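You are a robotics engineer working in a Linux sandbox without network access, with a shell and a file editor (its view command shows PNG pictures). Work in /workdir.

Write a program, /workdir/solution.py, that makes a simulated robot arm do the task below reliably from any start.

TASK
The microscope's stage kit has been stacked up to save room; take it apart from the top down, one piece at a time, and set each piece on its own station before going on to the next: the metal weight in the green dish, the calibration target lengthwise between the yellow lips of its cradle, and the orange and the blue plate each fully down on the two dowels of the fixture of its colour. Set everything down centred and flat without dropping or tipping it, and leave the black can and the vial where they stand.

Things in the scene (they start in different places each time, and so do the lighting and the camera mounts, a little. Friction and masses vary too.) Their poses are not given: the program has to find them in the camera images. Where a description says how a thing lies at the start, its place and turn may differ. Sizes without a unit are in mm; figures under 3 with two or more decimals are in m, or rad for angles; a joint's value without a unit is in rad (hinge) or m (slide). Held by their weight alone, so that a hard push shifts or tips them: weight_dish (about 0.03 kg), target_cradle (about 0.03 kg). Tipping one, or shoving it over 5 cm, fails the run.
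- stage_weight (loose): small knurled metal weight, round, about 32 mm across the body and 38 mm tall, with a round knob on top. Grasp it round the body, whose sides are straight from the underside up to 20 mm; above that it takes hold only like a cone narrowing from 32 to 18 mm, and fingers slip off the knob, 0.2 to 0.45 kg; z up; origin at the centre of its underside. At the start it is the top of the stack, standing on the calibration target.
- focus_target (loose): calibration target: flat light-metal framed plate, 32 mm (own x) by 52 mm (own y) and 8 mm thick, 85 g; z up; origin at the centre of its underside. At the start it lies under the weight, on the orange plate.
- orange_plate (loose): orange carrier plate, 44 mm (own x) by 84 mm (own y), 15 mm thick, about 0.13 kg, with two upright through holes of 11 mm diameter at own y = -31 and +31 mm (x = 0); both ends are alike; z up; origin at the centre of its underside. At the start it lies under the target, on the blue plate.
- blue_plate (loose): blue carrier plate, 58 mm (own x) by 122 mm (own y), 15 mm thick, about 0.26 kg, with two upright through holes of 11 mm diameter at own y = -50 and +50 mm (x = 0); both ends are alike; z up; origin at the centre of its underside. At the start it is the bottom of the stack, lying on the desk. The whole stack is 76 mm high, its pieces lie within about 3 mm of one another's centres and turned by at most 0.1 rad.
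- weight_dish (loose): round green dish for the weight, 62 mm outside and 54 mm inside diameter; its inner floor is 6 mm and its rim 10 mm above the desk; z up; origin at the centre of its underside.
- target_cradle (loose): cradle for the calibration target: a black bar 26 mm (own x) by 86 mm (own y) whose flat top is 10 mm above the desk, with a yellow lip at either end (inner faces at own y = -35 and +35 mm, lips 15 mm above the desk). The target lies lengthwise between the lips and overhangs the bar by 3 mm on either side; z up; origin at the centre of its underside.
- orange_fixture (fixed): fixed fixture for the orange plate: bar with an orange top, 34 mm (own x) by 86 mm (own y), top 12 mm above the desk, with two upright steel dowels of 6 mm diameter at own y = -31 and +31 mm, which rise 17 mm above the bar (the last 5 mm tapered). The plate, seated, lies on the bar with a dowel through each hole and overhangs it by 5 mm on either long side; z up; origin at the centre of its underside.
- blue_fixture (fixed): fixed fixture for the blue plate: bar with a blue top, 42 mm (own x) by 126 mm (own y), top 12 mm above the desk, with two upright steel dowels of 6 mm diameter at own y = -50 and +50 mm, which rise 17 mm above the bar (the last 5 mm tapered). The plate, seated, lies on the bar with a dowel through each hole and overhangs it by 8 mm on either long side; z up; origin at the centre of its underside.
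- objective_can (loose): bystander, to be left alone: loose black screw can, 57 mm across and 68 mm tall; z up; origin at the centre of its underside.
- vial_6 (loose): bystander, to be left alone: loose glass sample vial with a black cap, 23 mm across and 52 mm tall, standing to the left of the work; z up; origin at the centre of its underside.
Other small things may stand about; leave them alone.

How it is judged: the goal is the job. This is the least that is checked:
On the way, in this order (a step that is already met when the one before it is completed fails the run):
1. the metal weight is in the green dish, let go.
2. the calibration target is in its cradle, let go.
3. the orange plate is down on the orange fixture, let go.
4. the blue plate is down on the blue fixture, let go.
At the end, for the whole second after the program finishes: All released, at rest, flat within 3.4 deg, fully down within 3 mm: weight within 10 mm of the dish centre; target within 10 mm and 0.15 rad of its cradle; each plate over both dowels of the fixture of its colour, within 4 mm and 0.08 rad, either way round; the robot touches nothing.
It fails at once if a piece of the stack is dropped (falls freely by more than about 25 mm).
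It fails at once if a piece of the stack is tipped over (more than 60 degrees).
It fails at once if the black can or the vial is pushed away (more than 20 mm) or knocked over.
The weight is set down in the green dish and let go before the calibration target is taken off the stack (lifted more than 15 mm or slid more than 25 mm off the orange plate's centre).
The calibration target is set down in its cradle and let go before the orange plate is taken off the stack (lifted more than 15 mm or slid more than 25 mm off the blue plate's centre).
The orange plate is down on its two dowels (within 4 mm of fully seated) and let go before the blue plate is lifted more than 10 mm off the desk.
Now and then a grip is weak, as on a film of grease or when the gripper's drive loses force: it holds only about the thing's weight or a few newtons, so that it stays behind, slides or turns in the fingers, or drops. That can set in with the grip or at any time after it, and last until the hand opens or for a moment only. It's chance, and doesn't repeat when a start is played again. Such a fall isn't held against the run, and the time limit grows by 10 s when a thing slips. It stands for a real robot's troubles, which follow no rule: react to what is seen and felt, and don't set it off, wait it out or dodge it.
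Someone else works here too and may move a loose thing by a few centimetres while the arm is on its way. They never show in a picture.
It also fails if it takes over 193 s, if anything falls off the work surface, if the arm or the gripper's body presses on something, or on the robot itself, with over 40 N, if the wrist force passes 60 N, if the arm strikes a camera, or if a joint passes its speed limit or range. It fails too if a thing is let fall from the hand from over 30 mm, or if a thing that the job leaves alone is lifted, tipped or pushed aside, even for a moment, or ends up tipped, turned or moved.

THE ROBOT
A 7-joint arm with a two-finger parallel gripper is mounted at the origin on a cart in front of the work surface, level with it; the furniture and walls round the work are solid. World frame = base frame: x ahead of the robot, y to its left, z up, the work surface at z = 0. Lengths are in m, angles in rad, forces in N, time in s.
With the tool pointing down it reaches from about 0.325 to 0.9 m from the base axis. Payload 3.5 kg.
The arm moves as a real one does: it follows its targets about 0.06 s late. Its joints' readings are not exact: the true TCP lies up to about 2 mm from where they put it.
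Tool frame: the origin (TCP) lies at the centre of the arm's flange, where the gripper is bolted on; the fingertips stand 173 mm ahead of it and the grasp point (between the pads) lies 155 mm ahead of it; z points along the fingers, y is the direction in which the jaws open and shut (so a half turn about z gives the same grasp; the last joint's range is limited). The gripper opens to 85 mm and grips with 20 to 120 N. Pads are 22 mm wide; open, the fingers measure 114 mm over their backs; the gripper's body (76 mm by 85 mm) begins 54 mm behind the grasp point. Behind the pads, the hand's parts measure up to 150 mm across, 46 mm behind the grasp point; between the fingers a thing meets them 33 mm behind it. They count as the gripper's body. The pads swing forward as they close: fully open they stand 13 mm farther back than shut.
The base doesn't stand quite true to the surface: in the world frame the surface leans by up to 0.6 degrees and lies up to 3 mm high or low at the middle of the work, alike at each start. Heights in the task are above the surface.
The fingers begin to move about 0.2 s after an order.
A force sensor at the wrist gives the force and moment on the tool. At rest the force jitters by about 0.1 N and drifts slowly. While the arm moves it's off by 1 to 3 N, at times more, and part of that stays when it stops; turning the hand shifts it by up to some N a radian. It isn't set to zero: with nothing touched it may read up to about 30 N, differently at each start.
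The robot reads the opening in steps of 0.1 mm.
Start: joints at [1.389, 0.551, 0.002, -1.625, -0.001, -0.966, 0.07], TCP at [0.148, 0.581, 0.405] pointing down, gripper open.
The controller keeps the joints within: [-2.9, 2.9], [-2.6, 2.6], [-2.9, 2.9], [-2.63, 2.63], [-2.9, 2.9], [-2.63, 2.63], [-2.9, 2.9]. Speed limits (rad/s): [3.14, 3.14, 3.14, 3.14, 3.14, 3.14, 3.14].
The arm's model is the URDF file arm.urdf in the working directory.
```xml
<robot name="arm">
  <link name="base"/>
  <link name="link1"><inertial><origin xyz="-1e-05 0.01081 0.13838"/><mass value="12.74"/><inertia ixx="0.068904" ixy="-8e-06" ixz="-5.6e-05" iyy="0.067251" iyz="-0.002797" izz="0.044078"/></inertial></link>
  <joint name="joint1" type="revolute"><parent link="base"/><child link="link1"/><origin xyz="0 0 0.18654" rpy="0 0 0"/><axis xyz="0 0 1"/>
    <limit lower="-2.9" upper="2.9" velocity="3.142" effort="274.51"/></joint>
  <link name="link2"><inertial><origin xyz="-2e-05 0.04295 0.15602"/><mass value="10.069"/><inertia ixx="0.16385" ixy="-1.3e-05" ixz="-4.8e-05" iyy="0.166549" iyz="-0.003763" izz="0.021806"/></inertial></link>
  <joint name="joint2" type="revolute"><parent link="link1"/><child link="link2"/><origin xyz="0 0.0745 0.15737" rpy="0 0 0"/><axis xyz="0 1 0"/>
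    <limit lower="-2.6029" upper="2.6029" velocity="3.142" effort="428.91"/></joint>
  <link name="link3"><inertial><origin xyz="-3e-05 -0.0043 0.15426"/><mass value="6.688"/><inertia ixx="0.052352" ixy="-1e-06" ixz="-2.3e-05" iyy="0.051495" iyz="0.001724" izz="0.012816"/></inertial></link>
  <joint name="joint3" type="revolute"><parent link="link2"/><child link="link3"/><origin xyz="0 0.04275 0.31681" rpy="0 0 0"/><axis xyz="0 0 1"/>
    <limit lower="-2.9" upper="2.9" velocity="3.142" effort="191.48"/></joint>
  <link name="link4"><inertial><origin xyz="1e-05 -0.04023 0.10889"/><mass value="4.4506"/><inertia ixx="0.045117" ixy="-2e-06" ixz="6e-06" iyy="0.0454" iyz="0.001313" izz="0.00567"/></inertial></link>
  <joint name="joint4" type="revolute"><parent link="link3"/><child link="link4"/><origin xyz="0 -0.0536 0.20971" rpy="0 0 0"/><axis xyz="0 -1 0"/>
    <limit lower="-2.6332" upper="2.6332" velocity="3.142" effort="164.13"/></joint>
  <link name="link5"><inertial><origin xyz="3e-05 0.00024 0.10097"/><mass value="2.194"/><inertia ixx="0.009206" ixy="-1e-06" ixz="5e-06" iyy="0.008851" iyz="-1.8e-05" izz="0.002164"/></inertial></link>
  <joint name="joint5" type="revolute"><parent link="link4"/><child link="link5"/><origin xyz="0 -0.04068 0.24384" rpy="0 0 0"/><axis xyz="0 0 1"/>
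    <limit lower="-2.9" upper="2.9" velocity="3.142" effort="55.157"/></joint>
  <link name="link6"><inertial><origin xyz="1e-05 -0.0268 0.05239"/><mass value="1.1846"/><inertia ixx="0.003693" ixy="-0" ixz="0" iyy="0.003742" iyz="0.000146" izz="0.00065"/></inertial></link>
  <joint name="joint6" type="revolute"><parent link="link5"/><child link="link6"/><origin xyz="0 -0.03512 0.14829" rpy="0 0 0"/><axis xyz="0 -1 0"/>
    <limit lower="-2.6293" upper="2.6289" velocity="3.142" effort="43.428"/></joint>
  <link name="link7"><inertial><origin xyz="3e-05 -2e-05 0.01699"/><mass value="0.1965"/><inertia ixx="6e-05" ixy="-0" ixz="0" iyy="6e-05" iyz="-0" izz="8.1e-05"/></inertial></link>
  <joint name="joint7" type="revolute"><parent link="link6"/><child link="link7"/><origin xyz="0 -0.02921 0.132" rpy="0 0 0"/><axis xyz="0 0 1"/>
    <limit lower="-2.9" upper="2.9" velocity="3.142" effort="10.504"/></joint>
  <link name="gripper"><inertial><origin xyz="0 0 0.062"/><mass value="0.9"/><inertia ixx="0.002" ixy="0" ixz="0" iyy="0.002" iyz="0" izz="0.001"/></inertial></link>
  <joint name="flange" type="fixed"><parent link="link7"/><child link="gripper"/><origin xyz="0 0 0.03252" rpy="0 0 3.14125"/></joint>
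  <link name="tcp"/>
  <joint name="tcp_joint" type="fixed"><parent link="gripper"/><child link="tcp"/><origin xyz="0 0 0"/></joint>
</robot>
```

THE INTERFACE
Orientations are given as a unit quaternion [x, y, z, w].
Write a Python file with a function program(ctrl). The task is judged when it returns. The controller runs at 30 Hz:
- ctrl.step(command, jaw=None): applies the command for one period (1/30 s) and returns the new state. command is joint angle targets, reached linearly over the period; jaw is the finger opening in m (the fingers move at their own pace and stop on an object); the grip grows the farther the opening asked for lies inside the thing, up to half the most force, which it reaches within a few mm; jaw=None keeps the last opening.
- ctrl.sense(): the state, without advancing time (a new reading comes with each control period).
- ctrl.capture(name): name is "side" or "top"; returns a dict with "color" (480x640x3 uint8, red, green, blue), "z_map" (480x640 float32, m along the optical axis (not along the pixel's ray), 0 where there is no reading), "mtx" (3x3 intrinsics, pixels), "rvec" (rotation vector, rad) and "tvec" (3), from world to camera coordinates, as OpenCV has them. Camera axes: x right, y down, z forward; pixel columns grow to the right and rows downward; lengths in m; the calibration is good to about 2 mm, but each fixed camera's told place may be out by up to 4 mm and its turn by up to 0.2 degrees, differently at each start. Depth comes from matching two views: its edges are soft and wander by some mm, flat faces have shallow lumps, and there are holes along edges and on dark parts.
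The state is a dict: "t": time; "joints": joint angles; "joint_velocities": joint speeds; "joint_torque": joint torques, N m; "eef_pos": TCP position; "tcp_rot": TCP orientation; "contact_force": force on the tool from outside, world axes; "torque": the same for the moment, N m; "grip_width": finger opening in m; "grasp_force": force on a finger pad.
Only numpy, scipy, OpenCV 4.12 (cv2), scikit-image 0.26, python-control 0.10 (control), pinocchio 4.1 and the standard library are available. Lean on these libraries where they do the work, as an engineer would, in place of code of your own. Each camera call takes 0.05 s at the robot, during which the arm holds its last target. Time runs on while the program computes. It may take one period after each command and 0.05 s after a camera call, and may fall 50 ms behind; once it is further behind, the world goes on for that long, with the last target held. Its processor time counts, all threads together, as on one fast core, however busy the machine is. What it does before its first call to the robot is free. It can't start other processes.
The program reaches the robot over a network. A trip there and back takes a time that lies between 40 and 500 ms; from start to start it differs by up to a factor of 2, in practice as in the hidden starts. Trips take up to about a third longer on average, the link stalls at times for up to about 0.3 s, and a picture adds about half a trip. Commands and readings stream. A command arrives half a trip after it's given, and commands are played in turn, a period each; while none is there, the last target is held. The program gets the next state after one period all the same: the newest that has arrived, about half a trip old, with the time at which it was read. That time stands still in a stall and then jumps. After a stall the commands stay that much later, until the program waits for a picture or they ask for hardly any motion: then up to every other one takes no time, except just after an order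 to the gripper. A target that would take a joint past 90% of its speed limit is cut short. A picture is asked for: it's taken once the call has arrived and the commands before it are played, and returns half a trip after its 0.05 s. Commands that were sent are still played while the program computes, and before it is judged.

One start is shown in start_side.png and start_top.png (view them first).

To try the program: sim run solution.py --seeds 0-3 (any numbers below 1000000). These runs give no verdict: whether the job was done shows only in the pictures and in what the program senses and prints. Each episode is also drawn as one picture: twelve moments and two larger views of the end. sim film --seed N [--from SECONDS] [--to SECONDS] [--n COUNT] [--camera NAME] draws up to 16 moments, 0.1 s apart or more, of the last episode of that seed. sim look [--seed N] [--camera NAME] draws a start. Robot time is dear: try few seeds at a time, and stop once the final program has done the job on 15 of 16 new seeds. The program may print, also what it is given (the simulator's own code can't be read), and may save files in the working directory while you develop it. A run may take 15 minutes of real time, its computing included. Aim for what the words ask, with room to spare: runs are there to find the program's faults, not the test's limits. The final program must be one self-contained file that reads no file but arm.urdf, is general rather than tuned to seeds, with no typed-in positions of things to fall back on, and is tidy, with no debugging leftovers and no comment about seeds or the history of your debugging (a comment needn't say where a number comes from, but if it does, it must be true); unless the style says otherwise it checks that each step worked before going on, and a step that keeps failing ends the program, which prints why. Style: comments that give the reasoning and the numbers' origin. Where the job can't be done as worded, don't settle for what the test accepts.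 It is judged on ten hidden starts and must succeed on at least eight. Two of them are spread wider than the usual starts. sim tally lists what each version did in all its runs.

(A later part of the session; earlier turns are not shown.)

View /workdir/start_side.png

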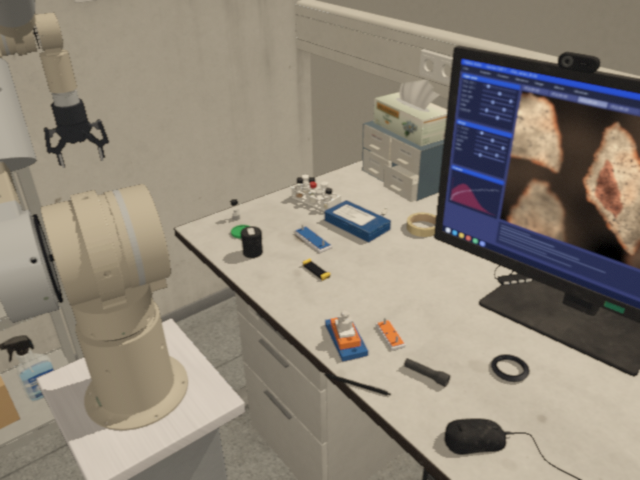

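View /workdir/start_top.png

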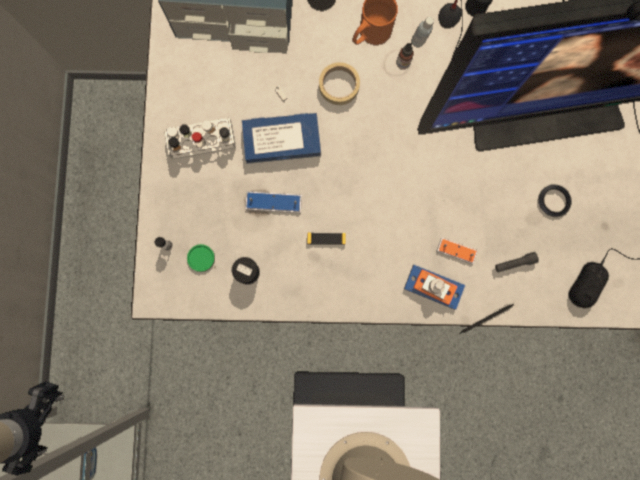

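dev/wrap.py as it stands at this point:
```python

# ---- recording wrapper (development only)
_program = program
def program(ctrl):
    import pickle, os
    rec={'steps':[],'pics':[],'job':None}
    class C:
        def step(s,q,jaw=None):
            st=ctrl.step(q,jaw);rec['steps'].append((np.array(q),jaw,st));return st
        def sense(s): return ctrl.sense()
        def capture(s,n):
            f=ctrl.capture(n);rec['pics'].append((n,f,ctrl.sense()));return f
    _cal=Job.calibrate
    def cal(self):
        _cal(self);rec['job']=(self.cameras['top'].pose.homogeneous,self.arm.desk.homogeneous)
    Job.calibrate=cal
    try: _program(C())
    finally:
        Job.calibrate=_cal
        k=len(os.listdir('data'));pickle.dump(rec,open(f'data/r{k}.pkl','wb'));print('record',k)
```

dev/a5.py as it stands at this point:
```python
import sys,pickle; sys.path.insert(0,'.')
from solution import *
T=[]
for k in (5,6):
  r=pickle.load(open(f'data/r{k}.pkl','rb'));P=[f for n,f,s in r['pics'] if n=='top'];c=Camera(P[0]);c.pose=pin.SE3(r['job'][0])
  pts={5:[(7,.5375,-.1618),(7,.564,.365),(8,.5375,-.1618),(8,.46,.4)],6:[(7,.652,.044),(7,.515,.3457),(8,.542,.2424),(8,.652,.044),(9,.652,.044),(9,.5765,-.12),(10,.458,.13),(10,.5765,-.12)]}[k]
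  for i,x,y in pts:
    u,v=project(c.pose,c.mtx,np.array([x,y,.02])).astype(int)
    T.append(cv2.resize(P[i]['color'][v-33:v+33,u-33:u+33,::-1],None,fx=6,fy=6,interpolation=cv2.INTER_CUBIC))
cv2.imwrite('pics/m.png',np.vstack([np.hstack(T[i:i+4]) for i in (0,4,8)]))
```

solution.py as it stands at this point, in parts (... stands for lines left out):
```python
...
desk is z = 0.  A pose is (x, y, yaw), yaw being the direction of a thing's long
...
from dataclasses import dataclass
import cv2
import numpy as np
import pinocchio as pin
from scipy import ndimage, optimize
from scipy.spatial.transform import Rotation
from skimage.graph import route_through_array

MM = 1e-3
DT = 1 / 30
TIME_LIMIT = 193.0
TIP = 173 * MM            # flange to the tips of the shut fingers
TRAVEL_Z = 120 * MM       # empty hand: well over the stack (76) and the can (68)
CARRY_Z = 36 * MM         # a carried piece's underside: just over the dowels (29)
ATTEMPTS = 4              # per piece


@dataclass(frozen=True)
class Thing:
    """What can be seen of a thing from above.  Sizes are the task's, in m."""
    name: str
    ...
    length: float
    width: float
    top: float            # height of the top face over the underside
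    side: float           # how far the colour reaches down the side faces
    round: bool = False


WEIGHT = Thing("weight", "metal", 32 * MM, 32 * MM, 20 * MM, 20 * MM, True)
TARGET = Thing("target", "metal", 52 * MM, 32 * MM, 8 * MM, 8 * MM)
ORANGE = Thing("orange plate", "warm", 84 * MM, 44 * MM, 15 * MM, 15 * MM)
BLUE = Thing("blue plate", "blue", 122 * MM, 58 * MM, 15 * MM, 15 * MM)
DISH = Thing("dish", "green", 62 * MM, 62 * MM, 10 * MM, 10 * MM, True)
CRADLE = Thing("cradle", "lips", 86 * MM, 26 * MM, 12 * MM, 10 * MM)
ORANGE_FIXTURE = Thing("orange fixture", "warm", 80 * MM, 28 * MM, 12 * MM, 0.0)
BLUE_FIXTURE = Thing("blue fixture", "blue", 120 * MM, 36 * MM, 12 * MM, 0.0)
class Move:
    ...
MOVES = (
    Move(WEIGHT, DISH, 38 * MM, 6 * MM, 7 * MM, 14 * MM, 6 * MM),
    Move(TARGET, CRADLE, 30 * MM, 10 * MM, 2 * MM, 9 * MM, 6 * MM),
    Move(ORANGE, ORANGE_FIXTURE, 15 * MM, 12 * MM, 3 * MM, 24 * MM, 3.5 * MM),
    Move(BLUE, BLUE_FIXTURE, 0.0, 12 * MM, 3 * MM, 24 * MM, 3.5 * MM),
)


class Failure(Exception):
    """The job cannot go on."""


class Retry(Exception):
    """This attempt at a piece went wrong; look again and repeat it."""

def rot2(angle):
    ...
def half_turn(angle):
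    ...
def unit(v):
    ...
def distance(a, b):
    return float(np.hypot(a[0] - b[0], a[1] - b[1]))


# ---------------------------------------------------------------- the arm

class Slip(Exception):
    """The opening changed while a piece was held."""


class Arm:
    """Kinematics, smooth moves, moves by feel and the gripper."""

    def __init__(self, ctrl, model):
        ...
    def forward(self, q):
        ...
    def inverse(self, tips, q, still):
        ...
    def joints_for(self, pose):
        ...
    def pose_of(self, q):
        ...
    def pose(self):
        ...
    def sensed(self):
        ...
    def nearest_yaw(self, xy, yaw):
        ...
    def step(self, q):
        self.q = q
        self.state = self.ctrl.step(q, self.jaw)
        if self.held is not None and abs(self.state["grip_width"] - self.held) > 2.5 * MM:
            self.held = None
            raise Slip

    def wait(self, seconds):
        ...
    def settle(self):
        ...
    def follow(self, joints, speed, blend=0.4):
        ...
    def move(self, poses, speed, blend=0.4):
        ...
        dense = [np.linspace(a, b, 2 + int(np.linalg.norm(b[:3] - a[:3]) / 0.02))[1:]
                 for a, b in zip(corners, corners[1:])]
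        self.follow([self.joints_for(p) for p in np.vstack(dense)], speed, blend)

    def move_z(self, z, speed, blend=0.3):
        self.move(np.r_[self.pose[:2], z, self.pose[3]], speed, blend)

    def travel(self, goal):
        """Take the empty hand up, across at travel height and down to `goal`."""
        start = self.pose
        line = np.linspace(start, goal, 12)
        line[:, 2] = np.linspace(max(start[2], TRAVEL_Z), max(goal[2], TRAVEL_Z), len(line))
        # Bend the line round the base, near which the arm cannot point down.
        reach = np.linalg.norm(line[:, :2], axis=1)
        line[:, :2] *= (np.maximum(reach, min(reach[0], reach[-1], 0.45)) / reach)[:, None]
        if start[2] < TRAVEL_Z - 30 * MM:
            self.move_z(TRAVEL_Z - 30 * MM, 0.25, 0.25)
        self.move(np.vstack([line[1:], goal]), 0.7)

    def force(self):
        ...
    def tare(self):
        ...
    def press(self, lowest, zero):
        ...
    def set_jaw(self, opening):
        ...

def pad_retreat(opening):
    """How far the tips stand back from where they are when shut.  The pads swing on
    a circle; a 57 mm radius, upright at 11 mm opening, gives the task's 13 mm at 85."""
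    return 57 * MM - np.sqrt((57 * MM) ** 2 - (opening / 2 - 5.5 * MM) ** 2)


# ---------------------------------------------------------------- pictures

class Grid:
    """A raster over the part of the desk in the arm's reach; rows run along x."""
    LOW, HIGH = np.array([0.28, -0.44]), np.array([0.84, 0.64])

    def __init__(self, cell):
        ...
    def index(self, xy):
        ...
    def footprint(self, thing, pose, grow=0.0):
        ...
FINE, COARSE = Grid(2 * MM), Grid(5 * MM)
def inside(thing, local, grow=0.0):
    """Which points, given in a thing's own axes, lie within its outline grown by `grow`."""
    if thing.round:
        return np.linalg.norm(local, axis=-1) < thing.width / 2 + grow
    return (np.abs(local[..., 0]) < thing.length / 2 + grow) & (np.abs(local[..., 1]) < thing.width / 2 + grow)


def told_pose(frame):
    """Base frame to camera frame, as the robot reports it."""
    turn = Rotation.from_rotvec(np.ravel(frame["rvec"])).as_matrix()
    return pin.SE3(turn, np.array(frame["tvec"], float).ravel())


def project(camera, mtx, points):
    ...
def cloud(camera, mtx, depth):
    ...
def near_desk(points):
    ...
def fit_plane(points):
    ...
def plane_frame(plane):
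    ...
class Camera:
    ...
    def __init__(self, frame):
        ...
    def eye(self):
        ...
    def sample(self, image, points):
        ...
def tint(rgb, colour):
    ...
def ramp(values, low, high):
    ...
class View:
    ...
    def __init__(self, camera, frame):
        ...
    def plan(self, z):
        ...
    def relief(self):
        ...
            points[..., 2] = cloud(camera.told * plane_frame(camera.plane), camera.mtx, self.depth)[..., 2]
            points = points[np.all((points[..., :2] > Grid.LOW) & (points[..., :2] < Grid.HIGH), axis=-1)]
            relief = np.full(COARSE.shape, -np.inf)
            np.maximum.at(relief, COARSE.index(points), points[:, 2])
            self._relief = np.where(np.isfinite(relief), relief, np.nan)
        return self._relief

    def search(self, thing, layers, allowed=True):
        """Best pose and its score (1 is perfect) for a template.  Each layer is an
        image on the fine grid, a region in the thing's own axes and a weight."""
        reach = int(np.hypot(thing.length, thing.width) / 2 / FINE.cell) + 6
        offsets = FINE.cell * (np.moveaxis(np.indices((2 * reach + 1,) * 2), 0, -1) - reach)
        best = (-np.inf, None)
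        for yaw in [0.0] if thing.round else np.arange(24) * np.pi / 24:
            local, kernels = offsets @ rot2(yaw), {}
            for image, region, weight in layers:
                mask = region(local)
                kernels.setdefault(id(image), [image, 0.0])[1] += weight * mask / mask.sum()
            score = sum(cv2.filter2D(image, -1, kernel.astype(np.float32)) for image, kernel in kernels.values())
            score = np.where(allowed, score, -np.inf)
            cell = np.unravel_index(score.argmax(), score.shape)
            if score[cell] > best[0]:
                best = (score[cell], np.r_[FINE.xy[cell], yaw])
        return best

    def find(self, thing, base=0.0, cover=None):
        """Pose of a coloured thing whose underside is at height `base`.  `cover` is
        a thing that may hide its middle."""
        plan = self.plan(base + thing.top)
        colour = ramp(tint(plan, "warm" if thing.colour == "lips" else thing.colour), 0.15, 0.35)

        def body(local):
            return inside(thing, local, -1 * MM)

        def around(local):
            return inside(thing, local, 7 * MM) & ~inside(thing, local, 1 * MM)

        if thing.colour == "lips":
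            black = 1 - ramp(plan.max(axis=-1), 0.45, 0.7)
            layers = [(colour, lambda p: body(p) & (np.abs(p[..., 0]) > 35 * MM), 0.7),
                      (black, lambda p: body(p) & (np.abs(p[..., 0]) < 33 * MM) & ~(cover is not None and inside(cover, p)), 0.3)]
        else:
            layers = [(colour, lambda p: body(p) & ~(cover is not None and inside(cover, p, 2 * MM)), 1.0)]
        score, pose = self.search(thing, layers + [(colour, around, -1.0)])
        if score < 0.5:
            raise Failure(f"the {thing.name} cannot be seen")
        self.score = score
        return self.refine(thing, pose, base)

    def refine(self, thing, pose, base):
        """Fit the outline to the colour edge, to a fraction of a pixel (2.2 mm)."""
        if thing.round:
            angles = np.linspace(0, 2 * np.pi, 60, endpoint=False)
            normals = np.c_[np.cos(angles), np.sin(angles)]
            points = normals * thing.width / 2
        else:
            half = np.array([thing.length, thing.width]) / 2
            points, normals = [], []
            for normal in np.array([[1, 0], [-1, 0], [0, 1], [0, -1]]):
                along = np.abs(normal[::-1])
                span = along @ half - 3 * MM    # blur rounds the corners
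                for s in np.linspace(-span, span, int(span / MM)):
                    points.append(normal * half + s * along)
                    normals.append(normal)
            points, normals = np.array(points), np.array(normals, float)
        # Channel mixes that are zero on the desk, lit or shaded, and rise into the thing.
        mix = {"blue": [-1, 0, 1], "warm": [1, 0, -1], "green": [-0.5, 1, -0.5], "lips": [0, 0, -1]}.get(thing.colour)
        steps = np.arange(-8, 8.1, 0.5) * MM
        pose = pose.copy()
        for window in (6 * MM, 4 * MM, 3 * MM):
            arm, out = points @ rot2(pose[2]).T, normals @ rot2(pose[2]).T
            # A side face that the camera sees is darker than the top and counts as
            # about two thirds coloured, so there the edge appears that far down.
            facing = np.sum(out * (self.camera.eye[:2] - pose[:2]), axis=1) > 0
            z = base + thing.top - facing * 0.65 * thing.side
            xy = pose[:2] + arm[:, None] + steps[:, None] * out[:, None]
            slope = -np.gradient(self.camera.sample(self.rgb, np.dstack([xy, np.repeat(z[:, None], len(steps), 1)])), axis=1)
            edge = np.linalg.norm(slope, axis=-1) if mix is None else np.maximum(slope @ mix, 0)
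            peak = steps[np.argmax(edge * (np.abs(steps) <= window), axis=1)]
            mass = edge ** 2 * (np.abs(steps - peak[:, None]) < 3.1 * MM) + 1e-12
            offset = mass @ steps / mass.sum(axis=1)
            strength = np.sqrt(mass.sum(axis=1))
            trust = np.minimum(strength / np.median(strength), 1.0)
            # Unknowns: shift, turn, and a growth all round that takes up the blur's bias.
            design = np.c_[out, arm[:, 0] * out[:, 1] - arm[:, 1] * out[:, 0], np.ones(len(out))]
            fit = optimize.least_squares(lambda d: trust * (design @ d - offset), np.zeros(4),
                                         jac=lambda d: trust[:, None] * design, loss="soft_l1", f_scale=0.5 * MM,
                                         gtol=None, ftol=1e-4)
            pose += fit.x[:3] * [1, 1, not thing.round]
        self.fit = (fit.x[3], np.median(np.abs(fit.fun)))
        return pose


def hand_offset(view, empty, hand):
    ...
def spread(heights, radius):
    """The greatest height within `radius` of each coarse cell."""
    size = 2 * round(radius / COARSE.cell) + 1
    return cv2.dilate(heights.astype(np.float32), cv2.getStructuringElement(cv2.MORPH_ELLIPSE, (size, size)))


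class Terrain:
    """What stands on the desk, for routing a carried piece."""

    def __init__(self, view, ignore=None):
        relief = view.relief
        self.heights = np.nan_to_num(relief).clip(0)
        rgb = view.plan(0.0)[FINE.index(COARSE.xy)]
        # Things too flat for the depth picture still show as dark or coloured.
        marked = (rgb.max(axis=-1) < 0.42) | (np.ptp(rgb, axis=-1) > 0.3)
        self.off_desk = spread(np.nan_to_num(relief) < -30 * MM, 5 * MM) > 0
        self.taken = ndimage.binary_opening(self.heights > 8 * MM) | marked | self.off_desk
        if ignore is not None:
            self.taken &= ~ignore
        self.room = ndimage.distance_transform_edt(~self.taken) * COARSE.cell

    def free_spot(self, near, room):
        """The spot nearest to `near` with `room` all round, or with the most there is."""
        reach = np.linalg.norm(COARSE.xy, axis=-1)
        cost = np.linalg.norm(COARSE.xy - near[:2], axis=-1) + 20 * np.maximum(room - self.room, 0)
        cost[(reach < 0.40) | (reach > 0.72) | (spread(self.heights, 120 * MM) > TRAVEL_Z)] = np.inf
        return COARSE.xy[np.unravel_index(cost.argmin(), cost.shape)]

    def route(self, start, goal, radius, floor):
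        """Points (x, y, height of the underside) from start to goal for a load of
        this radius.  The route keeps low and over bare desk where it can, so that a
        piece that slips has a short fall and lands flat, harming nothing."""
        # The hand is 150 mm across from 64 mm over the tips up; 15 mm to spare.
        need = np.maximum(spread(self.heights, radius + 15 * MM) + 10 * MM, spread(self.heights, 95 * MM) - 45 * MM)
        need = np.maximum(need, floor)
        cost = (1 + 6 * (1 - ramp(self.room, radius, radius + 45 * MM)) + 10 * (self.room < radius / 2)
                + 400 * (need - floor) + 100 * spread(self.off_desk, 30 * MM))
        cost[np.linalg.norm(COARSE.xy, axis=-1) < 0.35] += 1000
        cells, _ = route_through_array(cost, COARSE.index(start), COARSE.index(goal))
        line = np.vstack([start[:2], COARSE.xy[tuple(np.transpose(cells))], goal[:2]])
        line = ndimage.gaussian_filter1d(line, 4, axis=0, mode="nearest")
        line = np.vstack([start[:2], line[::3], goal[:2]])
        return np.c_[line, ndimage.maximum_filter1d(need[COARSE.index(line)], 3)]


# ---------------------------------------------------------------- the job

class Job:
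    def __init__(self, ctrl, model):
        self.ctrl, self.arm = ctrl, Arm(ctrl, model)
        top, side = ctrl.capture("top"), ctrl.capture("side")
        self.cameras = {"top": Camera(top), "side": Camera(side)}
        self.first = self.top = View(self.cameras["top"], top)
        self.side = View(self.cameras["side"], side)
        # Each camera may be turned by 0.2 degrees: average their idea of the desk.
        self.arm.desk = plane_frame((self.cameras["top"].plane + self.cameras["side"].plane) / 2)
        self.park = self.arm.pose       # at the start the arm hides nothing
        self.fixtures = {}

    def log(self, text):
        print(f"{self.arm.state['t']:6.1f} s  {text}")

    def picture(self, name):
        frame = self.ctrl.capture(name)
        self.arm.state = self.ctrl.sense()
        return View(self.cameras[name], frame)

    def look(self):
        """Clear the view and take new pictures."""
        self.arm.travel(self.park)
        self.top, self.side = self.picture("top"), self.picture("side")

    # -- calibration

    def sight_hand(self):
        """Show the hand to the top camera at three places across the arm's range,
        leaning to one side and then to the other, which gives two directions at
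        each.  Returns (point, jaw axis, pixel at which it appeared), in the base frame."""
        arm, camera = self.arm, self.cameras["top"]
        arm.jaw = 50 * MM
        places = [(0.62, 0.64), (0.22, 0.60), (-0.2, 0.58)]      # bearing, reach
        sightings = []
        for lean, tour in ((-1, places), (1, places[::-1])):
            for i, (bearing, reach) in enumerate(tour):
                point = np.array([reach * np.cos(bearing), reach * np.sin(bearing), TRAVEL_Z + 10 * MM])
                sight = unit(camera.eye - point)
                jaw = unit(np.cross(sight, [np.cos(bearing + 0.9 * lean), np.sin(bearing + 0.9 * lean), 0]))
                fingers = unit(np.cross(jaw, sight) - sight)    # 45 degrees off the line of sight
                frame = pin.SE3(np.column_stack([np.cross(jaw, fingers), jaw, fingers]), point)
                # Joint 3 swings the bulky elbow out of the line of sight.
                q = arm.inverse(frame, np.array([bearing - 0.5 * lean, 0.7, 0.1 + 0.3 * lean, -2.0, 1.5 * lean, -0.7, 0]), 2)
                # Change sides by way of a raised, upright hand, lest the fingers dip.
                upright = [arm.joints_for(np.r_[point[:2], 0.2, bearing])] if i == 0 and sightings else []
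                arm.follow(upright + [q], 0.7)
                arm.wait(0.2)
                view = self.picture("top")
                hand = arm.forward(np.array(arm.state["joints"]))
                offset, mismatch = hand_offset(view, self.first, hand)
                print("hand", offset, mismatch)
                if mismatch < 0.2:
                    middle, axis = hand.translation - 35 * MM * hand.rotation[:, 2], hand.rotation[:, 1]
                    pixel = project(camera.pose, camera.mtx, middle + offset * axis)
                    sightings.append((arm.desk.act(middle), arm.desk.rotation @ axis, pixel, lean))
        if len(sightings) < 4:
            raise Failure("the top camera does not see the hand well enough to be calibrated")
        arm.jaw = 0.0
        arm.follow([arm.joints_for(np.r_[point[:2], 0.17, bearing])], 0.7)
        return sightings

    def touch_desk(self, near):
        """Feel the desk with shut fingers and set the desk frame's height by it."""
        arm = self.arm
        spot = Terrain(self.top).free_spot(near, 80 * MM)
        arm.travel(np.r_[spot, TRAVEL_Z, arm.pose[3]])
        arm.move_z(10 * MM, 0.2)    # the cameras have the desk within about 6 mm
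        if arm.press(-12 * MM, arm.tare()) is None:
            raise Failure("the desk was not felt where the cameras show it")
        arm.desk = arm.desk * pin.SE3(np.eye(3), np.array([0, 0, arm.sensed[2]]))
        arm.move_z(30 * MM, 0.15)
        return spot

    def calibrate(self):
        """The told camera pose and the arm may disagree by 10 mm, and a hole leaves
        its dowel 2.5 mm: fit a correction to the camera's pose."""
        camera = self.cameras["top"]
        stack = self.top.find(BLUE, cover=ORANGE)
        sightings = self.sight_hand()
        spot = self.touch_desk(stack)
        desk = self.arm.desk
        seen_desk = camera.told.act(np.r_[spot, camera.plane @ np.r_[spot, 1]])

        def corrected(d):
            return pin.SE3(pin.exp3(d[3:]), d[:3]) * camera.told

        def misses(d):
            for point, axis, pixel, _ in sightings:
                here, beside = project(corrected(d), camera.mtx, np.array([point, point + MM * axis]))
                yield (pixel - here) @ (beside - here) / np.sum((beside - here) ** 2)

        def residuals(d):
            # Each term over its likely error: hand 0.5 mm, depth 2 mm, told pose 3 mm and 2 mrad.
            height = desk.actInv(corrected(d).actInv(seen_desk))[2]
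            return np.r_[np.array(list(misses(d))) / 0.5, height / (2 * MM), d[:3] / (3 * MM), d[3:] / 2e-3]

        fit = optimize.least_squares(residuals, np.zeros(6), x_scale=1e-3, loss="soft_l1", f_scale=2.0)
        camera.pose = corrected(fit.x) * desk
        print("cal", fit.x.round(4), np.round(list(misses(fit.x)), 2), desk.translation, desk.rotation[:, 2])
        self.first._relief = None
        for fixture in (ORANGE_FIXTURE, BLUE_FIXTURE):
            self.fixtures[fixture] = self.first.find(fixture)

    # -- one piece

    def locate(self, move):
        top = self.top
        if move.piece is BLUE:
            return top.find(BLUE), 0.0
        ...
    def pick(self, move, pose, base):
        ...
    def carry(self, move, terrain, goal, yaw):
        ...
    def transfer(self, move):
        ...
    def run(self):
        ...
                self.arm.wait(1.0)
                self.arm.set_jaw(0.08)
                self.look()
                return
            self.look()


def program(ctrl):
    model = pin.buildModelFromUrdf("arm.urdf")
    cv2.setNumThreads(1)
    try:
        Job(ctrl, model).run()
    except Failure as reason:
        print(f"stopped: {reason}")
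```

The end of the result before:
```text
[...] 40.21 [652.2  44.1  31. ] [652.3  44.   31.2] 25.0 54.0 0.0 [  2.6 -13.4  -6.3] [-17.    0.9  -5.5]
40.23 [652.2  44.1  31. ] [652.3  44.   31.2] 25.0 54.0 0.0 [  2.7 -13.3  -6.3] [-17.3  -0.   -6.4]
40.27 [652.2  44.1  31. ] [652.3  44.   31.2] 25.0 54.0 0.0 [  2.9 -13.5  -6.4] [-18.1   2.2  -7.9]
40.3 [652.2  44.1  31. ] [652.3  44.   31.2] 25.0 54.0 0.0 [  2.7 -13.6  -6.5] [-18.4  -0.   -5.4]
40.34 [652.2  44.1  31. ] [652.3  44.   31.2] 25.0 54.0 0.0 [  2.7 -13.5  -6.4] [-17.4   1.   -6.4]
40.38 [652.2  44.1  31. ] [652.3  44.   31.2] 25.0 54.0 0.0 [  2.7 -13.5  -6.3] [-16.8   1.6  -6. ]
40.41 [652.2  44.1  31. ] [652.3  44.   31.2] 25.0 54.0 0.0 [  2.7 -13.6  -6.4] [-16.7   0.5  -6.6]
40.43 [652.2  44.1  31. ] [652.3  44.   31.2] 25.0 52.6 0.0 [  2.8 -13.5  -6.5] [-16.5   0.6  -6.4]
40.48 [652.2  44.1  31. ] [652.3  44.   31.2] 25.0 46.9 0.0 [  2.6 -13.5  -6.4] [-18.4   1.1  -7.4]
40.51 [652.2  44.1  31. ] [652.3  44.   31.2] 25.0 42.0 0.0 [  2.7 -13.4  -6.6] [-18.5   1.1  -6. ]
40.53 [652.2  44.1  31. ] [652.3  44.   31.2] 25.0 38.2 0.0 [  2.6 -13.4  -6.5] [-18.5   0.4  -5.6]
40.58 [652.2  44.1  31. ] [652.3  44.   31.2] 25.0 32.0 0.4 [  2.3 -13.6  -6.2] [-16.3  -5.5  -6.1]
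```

```bash
cd /workdir; python - <<'E'
s=open('solution.py').read()
def rep(a,b):
    global s
    assert s.count(a)==1,(a,s.count(a)); s=s.replace(a,b)
rep('''CARRY_Z = 36 * MM         # a carried piece's underside: just over the dowels (29)
ATTEMPTS = 4              # per piece''','''ATTEMPTS = 5              # per piece''')
rep("TIME_LIMIT = 193.0\n","")
a=s.index('WEIGHT = Thing');b=s.index('class Failure')
s=s[:a]+'''# The weight's outline is its shoulder.  The metal pieces' sides are as dark as shade.
WEIGHT = Thing("weight", "metal", 32 * MM, 32 * MM, 22 * MM, 0.0, True)
TARGET = Thing("target", "metal", 52 * MM, 32 * MM, 8 * MM, 0.0)
ORANGE = Thing("orange plate", "warm", 84 * MM, 44 * MM, 15 * MM, 15 * MM)
BLUE = Thing("blue plate", "blue", 122 * MM, 58 * MM, 15 * MM, 15 * MM)
DISH = Thing("dish", "green", 62 * MM, 62 * MM, 10 * MM, 10 * MM, True)
CRADLE = Thing("cradle", "lips", 86 * MM, 26 * MM, 12 * MM, 10 * MM)
# In the pictures the fixtures' paint stops 3 mm short of the bars' edges.
ORANGE_FIXTURE = Thing("orange fixture", "warm", 80 * MM, 28 * MM, 12 * MM, 0.0)
BLUE_FIXTURE = Thing("blue fixture", "blue", 120 * MM, 36 * MM, 12 * MM, 0.0)


@dataclass(frozen=True)
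class Move:
    """One piece's way from the stack to its station."""
    piece: Thing
    station: Thing
    level: float          # height of the underside in the stack
    seat: float           # ... on the station
    carry: float          # ... while carried
    tips: float           # height of the fingertips over the underside, gripped
    feel: float           # from this far over the seat the piece goes down by feel
    tolerance: float      # how far off centre it may end

    @property
    def drop(self):
        """Height of the hand's pose over the underside of the gripped piece."""
        return self.tips - pad_retreat(self.piece.width)


# The tips stay clear of what a piece lies on, and of the dish's rim (4 mm over its
# floor).  A piece can slide down unnoticed by as much as the pads overlap it (13, 6
# and 12 mm), so `feel` and `carry` allow for that, on top of the rim, lips or dowels.
MOVES = (
    Move(WEIGHT, DISH, 38 * MM, 6 * MM, 36 * MM, 7 * MM, 16 * MM, 6 * MM),
    Move(TARGET, CRADLE, 30 * MM, 10 * MM, 36 * MM, 2 * MM, 11 * MM, 6 * MM),
    Move(ORANGE, ORANGE_FIXTURE, 15 * MM, 12 * MM, 44 * MM, 3 * MM, 30 * MM, 3.5 * MM),
    Move(BLUE, BLUE_FIXTURE, 0.0, 12 * MM, 44 * MM, 3 * MM, 30 * MM, 3.5 * MM),
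)


'''+s[b:]
rep('''    """The opening changed while a piece was held."""''','''    """The grip on a held piece gave way."""''')
rep('''        if self.held is not None and abs(self.state["grip_width"] - self.held) > 2.5 * MM:
''','''        # A sound grip presses with 60 N and keeps its opening to 0.5 mm.
        if self.held is not None and (self.state["grasp_force"] < 20 or self.state["grip_width"] < self.held - 2 * MM):
''')
rep('''    def travel(self, goal):''','''    def descend(self, z):
        """Go down to z, the last 4 mm slowly: from 0.1 m/s the arm overshoots by 1.5 mm."""
        if self.pose[2] > z + 6 * MM:
            self.move_z(z + 4 * MM, 0.12)
        self.move_z(z, 0.025, 0.2)

    def travel(self, goal):''')
# ---- view
a=s.index('    def refine(self');
s=s[:a]+'''    def find_metal(self, thing, first, stack, avoid):
        """Rough pose of the weight or the target.  They are the desk's colour, so they
        are told by being colourless, raised, and either on the `stack` (a mask) or new
        since the `first` picture.  The mask `avoid` is not searched."""
        relief = ndimage.gaussian_filter(np.nan_to_num(self.relief).clip(0, 0.1)[COARSE.index(FINE.xy)], 1.5).astype(np.float32)
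        # Redrawn at each cell's own height, so that colours and heights line up.
        points = np.dstack([FINE.xy, spread(relief, 4 * COARSE.cell)])
        rgb = self.camera.sample(self.rgb, points)
        new = ramp(np.abs(rgb - self.camera.sample(first.rgb, points)).max(axis=-1), 0.02, 0.06)
        plain = (1 - ramp(np.ptp(rgb, axis=-1) / (rgb.max(axis=-1) + 0.1), 0.2, 0.35)) * ramp(rgb.max(axis=-1), 0.35, 0.5)
        metal = (plain * np.maximum(new, stack) * ramp(relief, 2 * MM, 6 * MM) * ~avoid).astype(np.float32)
        if thing.round:
            # The weight stands some 25 mm over whatever is around it.
            layers = [(relief, lambda p: inside(thing, p, -3 * MM), 1 / (25 * MM)), (relief, rim(thing, 4 * MM, 10 * MM), -1 / (25 * MM))]
            score, pose = self.search(thing, layers, cv2.blur(metal, (11, 11)) > 0.4)
        else:
            score, pose = self.search(thing, [(metal, lambda p: inside(thing, p), 1.0), (metal, rim(thing, 1 * MM, 7 * MM), -1.0)])
        self.score = score
        if score < 0.4:
            raise Failure(f"the {thing.name} cannot be seen")
        return pose

    def face_height(self, thing, pose):
        """Height of a thing's top by the depth picture, good to about 3 mm."""
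        return np.nanmedian(self.relief[COARSE.footprint(thing, pose, -7 * MM)])

    def gained(self, before, colours, xy):
        """Number of pixels near a place that have one of the colours and had not
        `before`.  The black hand and its shadow only take colour away, so any
        more than a few mean that something has been moved."""
        corners = np.array([[xy[0] + dx, xy[1] + dy, z] for dx in (-0.1, 0.1) for dy in (-0.1, 0.1) for z in (0, 0.03)])
        pixels = project(self.camera.pose, self.camera.mtx, corners).clip(0).astype(int)
        (left, top), (right, bottom) = pixels.min(axis=0), pixels.max(axis=0)
        now, then = self.rgb[top:bottom, left:right], before.rgb[top:bottom, left:right]
        return sum(int(np.sum((tint(now, c) > 0.3) & (now.max(axis=-1) > 0.3) & ~ndimage.binary_dilation(tint(then, c) > 0.17)))
                   for c in colours)

'''+s[a:]
rep('''
        def around(local):
            return inside(thing, local, 7 * MM) & ~inside(thing, local, 1 * MM)
''','')
rep("(colour, around, -1.0)","(colour, rim(thing, 1 * MM, 7 * MM), -1.0)")
rep("        if score < 0.5:\n","        if score < (0.55 if cover is None else 0.4):\n")
rep('''def told_pose(''','''def rim(thing, near, far):
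    """The region, for a template, from `near` to `far` outside a thing's outline."""
    return lambda local: inside(thing, local, far) & ~inside(thing, local, near)


def told_pose(''')
rep('''        # Channel mixes that are zero on the desk, lit or shaded, and rise into the thing.
''','''        # Channel mixes that rise into the thing; those for paint are blind to shadows.
''')
rep('''"lips": [0, 0, -1]}.get(thing.colour)''','''"lips": [0, 0, -1], "metal": [0, 0, 1]}[thing.colour]''')
rep("np.linalg.norm(slope, axis=-1) if mix is None else np.maximum(slope @ mix, 0)","np.maximum(slope @ mix, 0)")
a=s.index("            fit = optimize.least_squares(lambda d: trust");b=s.index("            pose += fit.x")
s=s[:a]+'''            # The weak pull of each to zero keeps the fit sane when edges are missing.
            design = np.vstack([trust[:, None] * design, np.diag([0.5, 0.5, 0.01, 2.0])])
            wanted = np.r_[trust * offset, np.zeros(4)]
            fit = optimize.least_squares(lambda d: design @ d - wanted, np.zeros(4), jac=lambda d: design,
                                         loss="soft_l1", f_scale=0.5 * MM, gtol=None, ftol=1e-4)
'''+s[b:]
rep("mass = edge ** 2 * (np.abs(steps - peak[:, None]) < 3.1 * MM) + 1e-12","mass = (edge ** 2 + 1e-12) * (np.abs(steps - peak[:, None]) < 3.1 * MM)")
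# ---- terrain
rep('''    def __init__(self, view, ignore=None):
        relief = view.relief
        self.heights = np.nan_to_num(relief).clip(0)
''','''    def __init__(self, view):
        relief = view.relief
        self.heights = np.nan_to_num(relief).clip(0)
''')
rep('''        if ignore is not None:
            self.taken &= ~ignore
        self.room = ndimage.distance_transform_edt(~self.taken) * COARSE.cell
''','''
    @property
    def room(self):
        """Distance from each cell to the nearest thing."""
        return ndimage.distance_transform_edt(~self.taken) * COARSE.cell

    def remove(self, thing, pose, base):
        """Take a piece that is about to be lifted out of the map; depth blurs it by 15 mm."""
        own = COARSE.footprint(thing, pose, 15 * MM)
        self.heights[own] = np.minimum(self.heights[own], base)
        if base == 0:
            self.taken[own] = False

    def clearest_yaw(self, xy, level, usual):
        """For the round weight: the yaw that leaves fingers reaching down to `level`
        the most room, or the `usual` one if it makes no difference."""
        yaws = usual + np.linspace(-np.pi / 2, np.pi / 2, 13)
        out = np.r_[-85:-24:5, 25:86:5] * MM
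        # The hand widens from 45 mm a side at the tips to 75 mm, 64 mm higher.
        hand = level + np.interp(np.abs(out), [45 * MM, 50 * MM, 85 * MM], [0, 25 * MM, 55 * MM])
        heights = spread(self.heights, 15 * MM)
        overlap = [np.maximum(heights[COARSE.index(xy[:2] + np.outer(out, rot2(yaw)[:, 1]))] - hand - 4 * MM, 0).sum() for yaw in yaws]
        return yaws[np.argmin(overlap + 0.01 * np.abs(yaws - usual))]
''')
rep('''        cost = (1 + 6 * (1 - ramp(self.room, radius, radius + 45 * MM)) + 10 * (self.room < radius / 2)''','''        room = self.room
        cost = (1 + 6 * (1 - ramp(room, radius, radius + 45 * MM)) + 10 * (room < radius / 2)''')
# ---- job
rep('''        print("cal", fit.x.round(4), np.round(list(misses(fit.x)), 2), desk.translation, desk.rotation[:, 2])
        self.first._relief = None
        for fixture in (ORANGE_FIXTURE, BLUE_FIXTURE):
            self.fixtures[fixture] = self.first.find(fixture)
''','''        miss = np.median(np.abs(list(misses(fit.x))))
        if miss > 1.5:
            raise Failure(f"camera and arm still disagree by {miss:.1f} mm")
        self.log(f"camera fitted to the hand within {miss:.1f} mm")
        self.first.forget_relief()
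        for fixture in (ORANGE_FIXTURE, BLUE_FIXTURE):
            self.fixtures[fixture] = self.first.find(fixture)
        self.align_side()

    def align_side(self):
        """Shift the side camera until it has the stations where the top camera has them."""
        shifts = []
        for station in (ORANGE_FIXTURE, BLUE_FIXTURE, DISH, CRADLE):
            try:
                shifts.append((self.side.find(station) - self.first.find(station))[:2])
            except Failure:     # hidden behind the can
                continue
        shifts = [shift for shift in shifts if np.linalg.norm(shift) < 25 * MM]
        if shifts:
            camera = self.cameras["side"]
            camera.pose = camera.pose * pin.SE3(np.eye(3), np.r_[np.median(shifts, axis=0), 0.0])
''')
rep('''    def search(self''','''    def forget_relief(self):
        """To be called when the camera's pose has been corrected."""
        self._relief = None

    def search(self''')
rep('''                print("hand", offset, mismatch)\n''','')
rep("pixel, lean))","pixel))");rep("for point, axis, pixel, _ in","for point, axis, pixel in")
a=s.index("    # -- one piece");b=s.index("def program(")
s=s[:a]+'''    # -- seeing where things are

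    def station_of(self, move):
        if move.station in self.fixtures:
            return self.fixtures[move.station]
        return self.top.find(move.station, cover=move.piece)

    def stack_under(self, move):
        """(thing, pose, height of its top) of the pieces whose turn is yet to come, from the bottom."""
        layers = []
        if move.piece is not BLUE:
            layers.append((BLUE, self.top.find(BLUE, cover=ORANGE), 15 * MM))
        if move.piece in (WEIGHT, TARGET):
            layers.append((ORANGE, self.top.find(ORANGE, 15 * MM, cover=TARGET), 30 * MM))
        if move.piece is WEIGHT:
            layers.append((TARGET, self.top.refine(TARGET, layers[-1][1], 30 * MM), 38 * MM))
        return layers

    def locate(self, move, station):
        """A piece's pose and the height of its underside, wherever it has got to."""
        top, piece = self.top, move.piece
        layers = self.stack_under(move)
        if piece.colour == "metal":
            stack = FINE.footprint(BLUE, layers[0][1], 5 * MM)
            done = FINE.footprint(DISH, self.dish) if piece is TARGET else np.zeros(FINE.shape, bool)
            pose = top.find_metal(piece, self.first, stack, done)
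        else:
            pose = top.find(piece, move.level)
        # Known heights are better than depth, which only says when none of them fits.
        base = 0.0
        for thing, where, height in layers + [(move.station, station, move.seat)]:
            if inside(thing, (pose[:2] - where[:2]) @ rot2(where[2])):
                base = height
        seen = top.face_height(piece, pose) - (WEIGHT_IN_DEPTH if piece is WEIGHT else piece.top)
        print(f"   seen {seen*1e3:.1f} base {base*1e3:.0f} score {top.score:.2f}")
        if abs(seen - base) > (9 if piece is WEIGHT else 6) * MM:
            base = max(seen, 0.0)
        return top.refine(piece, pose, base), base

    def is_placed(self, move, pose, base, station):
        turn = 0.0 if move.piece.round else abs(half_turn(pose[2] - station[2]))
        return base == move.seat and distance(pose, station) < move.tolerance and turn < 0.07

    # -- handling one piece

    def pick(self, move, terrain, pose, base):
        arm, piece = self.arm, move.piece
        yaw = pose[2]
        if piece.round:
            yaw = terrain.clearest_yaw(pose, base + move.tips, np.arctan2(pose[1], pose[0]))
        # In the stack the fingers have room.  Elsewhere they open less and feel their way.
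        in_stack = base == move.level and piece not in self.disturbed
        arm.jaw = piece.width + (22 if in_stack or piece.round else 14) * MM
        arm.travel(np.r_[pose[:2], base + piece.top + 35 * MM, arm.nearest_yaw(pose, yaw)])
        gain = self.picture("side").gained(self.side, ("blue", "warm", "green"), pose)
        print("   gain", gain)
        if gain > MOVED_PIXELS:
            raise Retry("things have been moved")
        if in_stack:
            arm.descend(base + move.drop)
            arm.settle()
        else:
            arm.descend(base + piece.top + 3 * MM)
            if arm.press(base + move.drop, arm.tare()) is not None:
                if arm.pose[2] > base + piece.top - 5 * MM:
                    raise Retry("the fingers met something on the way down")
                arm.move_z(arm.pose[2] + 1 * MM + pad_retreat(arm.jaw) - pad_retreat(piece.width), 0.02)
        # Asking for 7 mm less gives the full 60 N, at which the opening reads 2 to 3 mm under size.
        width = arm.set_jaw(piece.width - 7 * MM)
        if abs(width + 2 * MM - piece.width) > 3 * MM:
            self.release(move)
            raise Retry(f"the fingers closed to {width / MM:.0f} mm")
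        arm.held = width

    def carry(self, move, terrain, goal, yaw):
        """Lift the piece if need be and take it to above `goal`."""
        arm, piece = self.arm, move.piece
        start = arm.pose
        route = terrain.route(start, goal, reach_of(piece), move.carry)
        route[:, 2] += move.drop
        route[0, 2] = max(route[0, 2], start[2])
        if route[0, 2] > start[2] + 2 * MM:
            arm.move_z(route[0, 2], 0.08)
        arm.move(np.c_[route, np.linspace(start[3], yaw, len(route))], 0.22, 0.5)

    def yaw_at(self, move, terrain, station):
        if move.piece.round:
            station = np.r_[station[:2], terrain.clearest_yaw(station, move.seat + move.tips, self.arm.pose[3])]
        return self.arm.nearest_yaw(station, station[2])

    def follow_station(self, move, terrain, station):
        """Having arrived over a loose station, go after it if it has been moved.  The
        arm hides it from the top camera now, so this is the side camera's work."""
        arm, before = self.arm, self.side
        for _ in range(3):
            gain = self.picture("side").gained(before, ("green", "warm"), station)
            print("   gain", gain)
            if gain <= MOVED_PIXELS:
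                return
            arm.move_z(TRAVEL_Z, 0.15)      # get the piece out of the line of sight
            before = self.picture("side")
            try:
                found = before.find(move.station)
            except Failure:
                break
            if distance(found, station) > 0.12:
                break
            self.log(f"the {move.station.name} has been moved by {distance(found, station) / MM:.0f} mm")
            station = found
            arm.move(np.r_[station[:2], TRAVEL_Z, self.yaw_at(move, terrain, station)], 0.15)
            arm.move_z(move.carry + move.drop, 0.15)
        raise Retry(f"the {move.station.name} has been moved out of sight")

    def seat(self, move):
        """Lower the piece until it rests on its station.  A plate that stops on a
        dowel is shifted the way the taper pushes it or, failing that, tried on a ring
        of 3 mm, a little less than hole and taper forgive."""
        arm = self.arm
        seat = move.seat + move.drop
        if arm.pose[2] > seat + move.feel + 3 * MM:
            arm.move_z(seat + move.feel, 0.08)
        zero, centre = arm.tare(), arm.pose[:2]
        ring = [centre + 3 * MM * rot2(arm.pose[3] + k * np.pi / 3)[:, 0] for k in (0, 3, 1, 4, 2, 5)]
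        for _ in range(9):
            force = arm.press(seat - 4 * MM, zero)
            short = arm.pose[2] - seat
            print("   contact", force, round(short / MM, 1))
            if move.station not in self.fixtures:
                # Higher than this it is on the rim or a lip, or has slid in the fingers.
                if short < 3 * MM or self.station_in_place(move):
                    return
                break
            pushed = force is not None and np.linalg.norm(force[:2]) > max(3.0, 0.4 * force[2])
            # Once past the tapers (12 mm) only the bar can stop it: it has slid in the fingers.
            if short < 2 * MM or (short < 10 * MM and not pushed):
                return
            if not pushed and not ring:
                break
            pose = arm.pose + [0, 0, 1.5 * MM, 0]
            aside = pose[:2] + 1.2 * MM * unit(force[:2]) if pushed else ring.pop(0)
            arm.move(np.array([pose, np.r_[aside, pose[2:]]]), 0.02, 0.2)
            zero = arm.tare() if not pushed else zero
        raise Retry(f"it stops {short / MM:.0f} mm short of its seat")

    def station_in_place(self, move):
        return self.picture("side").gained(self.station_view, ("green", "warm"), self.arm.pose) <= MOVED_PIXELS

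    def release(self, move):
        self.arm.set_jaw(move.piece.width + 14 * MM)

    def in_hand(self, move):
        """Is the piece still between the pads?  If not, they close to what was asked."""
        self.arm.held = None
        self.arm.wait(0.2)
        return self.arm.state["grip_width"] > self.arm.jaw + 1.2 * MM

    def set_aside(self, move, terrain, origin, base):
        """Put a doubtfully held piece down, to be gripped afresh: back where it came
        from if it is still over that place, else on the nearest bare desk."""
        arm = self.arm
        if distance(arm.pose, origin) > 4 * MM:
            base, spot = 0.0, terrain.free_spot(arm.pose, reach_of(move.piece) + 10 * MM)
            self.disturbed.add(move.piece)
            if distance(arm.pose, spot) > COARSE.cell:
                self.carry(move, terrain, spot, arm.pose[3])
        if self.in_hand(move):
            if arm.pose[2] > base + move.drop + 20 * MM:
                arm.move_z(base + move.drop + 16 * MM, 0.08)
            arm.press(base + move.drop - 2 * MM, arm.tare())

    def transfer(self, move, pose, base, station):
        """One attempt at taking a piece to its station; it ends with the hand empty."""
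        arm = self.arm
        terrain = Terrain(self.top)
        terrain.remove(move.piece, pose, base)
        self.pick(move, terrain, pose, base)
        try:
            arm.move_z(arm.pose[2] + 12 * MM, 0.06)
            self.carry(move, terrain, station, self.yaw_at(move, terrain, station))
            self.station_view = self.side
            if move.station not in self.fixtures:
                self.follow_station(move, terrain, station)
            self.seat(move)
        except (Slip, Retry) as trouble:
            if self.in_hand(move):
                self.set_aside(move, terrain, pose, base)
            raise Retry(str(trouble) or "the grip gave way") from None
        finally:
            self.disturbed.add(move.piece)
            self.release(move)

    def place(self, move):
        """Work at a piece until the camera shows it on its station."""
        for attempt in range(ATTEMPTS + 1):
            station = self.station_of(move)
            pose, base = self.locate(move, station)
            print("  ", pose, station)
            if self.is_placed(move, pose, base, station):
                self.log(f"the {move.piece.name} is in place, {distance(pose, station) / MM:.1f} mm off centre")
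                if move.station is DISH:
                    self.dish = station
                return
            if attempt < ATTEMPTS:
                try:
                    self.transfer(move, pose, base, station)
                except Retry as reason:
                    self.log(f"{move.piece.name}: {reason}")
                self.look()
        raise Failure(f"the {move.piece.name} is not in place after {ATTEMPTS} attempts")

    def run(self):
        self.calibrate()
        for move in MOVES:
            self.place(move)
        self.log("done")


'''+s[b:]
rep("        self.fixtures = {}\n","        self.fixtures = {}\n        self.dish = None\n        self.disturbed = set()\n")
rep("ATTEMPTS = 5 ","WEIGHT_IN_DEPTH = 28 * MM\nMOVED_PIXELS = 12\nATTEMPTS = 5 ")
rep('''# ---------------------------------------------------------------- pictures''','''def reach_of(piece):
    """Radius of a held piece together with the fingers, which are under 20 mm thick."""
    return max(np.hypot(piece.length, piece.width) / 2, piece.width / 2 + 20 * MM)


# ---------------------------------------------------------------- pictures''')
open('solution.py','w').write(s)
w=open('dev/wrap.py').read().replace("k=len(os.listdir('data'))","k=int(rec['pics'][0][1]['tvec'][0]*1e9)%9000+1000")
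open('dev/wrap.py','w').write(w)
E
cat > dev/t2.py <<'E'
import sys,pickle,time,glob; sys.path.insert(0,'.')
from solution import *
np.set_printoptions(precision=1,suppress=True,linewidth=200)
T=[]
F=[pickle.load(open(fn,'rb'))['top'][0] for fn in sorted(glob.glob('snap/*'))]
for f in F:
    j=Job.__new__(Job);j.first=j.top=v=View(Camera(f),f);j.fixtures={}
    m=MOVES[0];st=j.station_of(m);L=j.stack_under(m)
    r=v.find_metal(WEIGHT,v,FINE.footprint(BLUE,L[0][1],.005),np.zeros(FINE.shape,bool))
    p,b=j.locate(m,st);print((r-L[2][1])[:2]*1e3,(p-L[2][1])[:2]*1e3,np.array(v.fit)*1e3)
    u=project(v.camera.pose,v.camera.mtx,np.r_[p[:2],.06]).astype(int)-20
    im=cv2.resize(f['color'][u[1]:u[1]+40,u[0]:u[0]+40,::-1],None,fx=10,fy=10,interpolation=cv2.INTER_CUBIC)
    for rad,z in((.016,.06),(.008,.076)):
      for a in np.arange(24)*np.pi/12: cv2.circle(im,tuple(((project(v.camera.pose,v.camera.mtx,np.r_[p[:2]+rad*rot2(a)[0],z])-u+.5)*10).astype(int)),2,(0,0,255),-1)
    T.append(im)
cv2.imwrite('pics/m.png',np.vstack([np.hstack(T[:3]),np.hstack(T[3:6])]))
for k in (5,6):
  r=pickle.load(open(f'data/r{k}.pkl','rb'));P=[f for n,f,s in r['pics'] if n=='top'];c=Camera(P[0]);c.pose=pin.SE3(r['job'][0])
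  j=Job.__new__(Job);j.first=View(c,P[0]);j.fixtures={f:j.first.find(f) for f in (ORANGE_FIXTURE,BLUE_FIXTURE)};j.dish=j.first.find(DISH)
  for i,mi in ((7,0),(7,1),(8,1),(8,2),(9,2),(9,3),(10,3)):
    if i<len(P):
      j.top=View(c,P[i]);m=MOVES[mi];st=j.station_of(m);p,b=j.locate(m,st);print(k,i,m.piece.name,p*1e3,(p-st)*1e3,b)
  S=[f for n,f,s in r['pics'] if n=='side'];c=Camera(S[0])
  print([View(c,S[i]).gained(View(c,S[(i-1)//3*3]),('blue','warm','green'),np.array([.55,y])) for i in range(1,len(S)) if i%3 for y in(0.05,.3)])
E
python dev/t2.py
```

View /workdir/pics/m.png

```text
   seen 43.6 base 38 score 1.14
[-1.  -1.7] [-0.4 -1.6] [-0.9  0.5]
   seen 44.9 base 38 score 1.16
[-2.1  1.3] [-6.9  7.4] [0.7 1.1]
   seen 45.8 base 38 score 1.17
[ 1.4 -0.8] [-1.4 -4.8] [2.3 0.9]
   seen 40.9 base 38 score 1.19
[2.7 0.8] [-0.7  4.7] [2.2 0.8]
   seen 42.0 base 38 score 1.17
[ 1.9 -0.2] [ 2.5 -2.9] [1.6 0.8]
   seen 43.0 base 38 score 1.20
[-1.2 -0.1] [-2.9 -9.1] [0.6 0.8]
   seen 12.8 base 6 score 0.92
5 7 weight [562.5 365.3   0. ] [-1.3  0.1  0. ] 0.006
   seen 31.7 base 30 score 0.84
5 7 target [ 537.  -161.3 2210.9] [  77.5 -561.3  987.3] 0.03
   seen 32.4 base 30 score 0.85
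5 8 target [ 536.3 -161.3 2211.2] [  76.8 -561.3  987.9] 0.03
   seen -5.1 base 12 score 0.64
5 8 orange plate [ 649.   -49.8 1732.4] [-5.8 -1.1 -1. ] 0.0
[0, 0, 0, 0, 0, 0, 0, 0]
   seen 12.1 base 6 score 0.91
6 7 weight [513.8 347.1   0. ] [-1.   1.4  0. ] 0.006
   seen 31.0 base 30 score 0.69
6 7 target [ 651.2   44.1 1803.6] [ 109.  -198.3  204.3] 0.03
   seen 10.5 base 10 score 0.72
6 8 target [ 542.3  242.1 1608.6] [  4.2  -0.1 -43.9] 0.01
   seen 15.4 base 15 score 0.91
6 8 orange plate [ 649.8   44.5 1789.7] [ 73.2 164.3 282.4] 0.015
   seen 13.4 base 12 score 0.89
6 9 orange plate [ 576.8 -119.8 1508.3] [0.2 0.  1. ] 0.012
   seen 0.7 base 0 score 0.92
6 9 blue plate [ 649.8   43.  1787. ] [ 192.   -86.7 -100.6] 0.0
   seen 11.0 base 12 score 0.92
6 10 blue plate [ 458.3  129.8 1886.7] [ 0.5  0.1 -0.9] 0.012
[0, 0, 30, 0, 0, 0, 125, 0, 0, 0, 357, 0, 0, 0, 404, 276]
```

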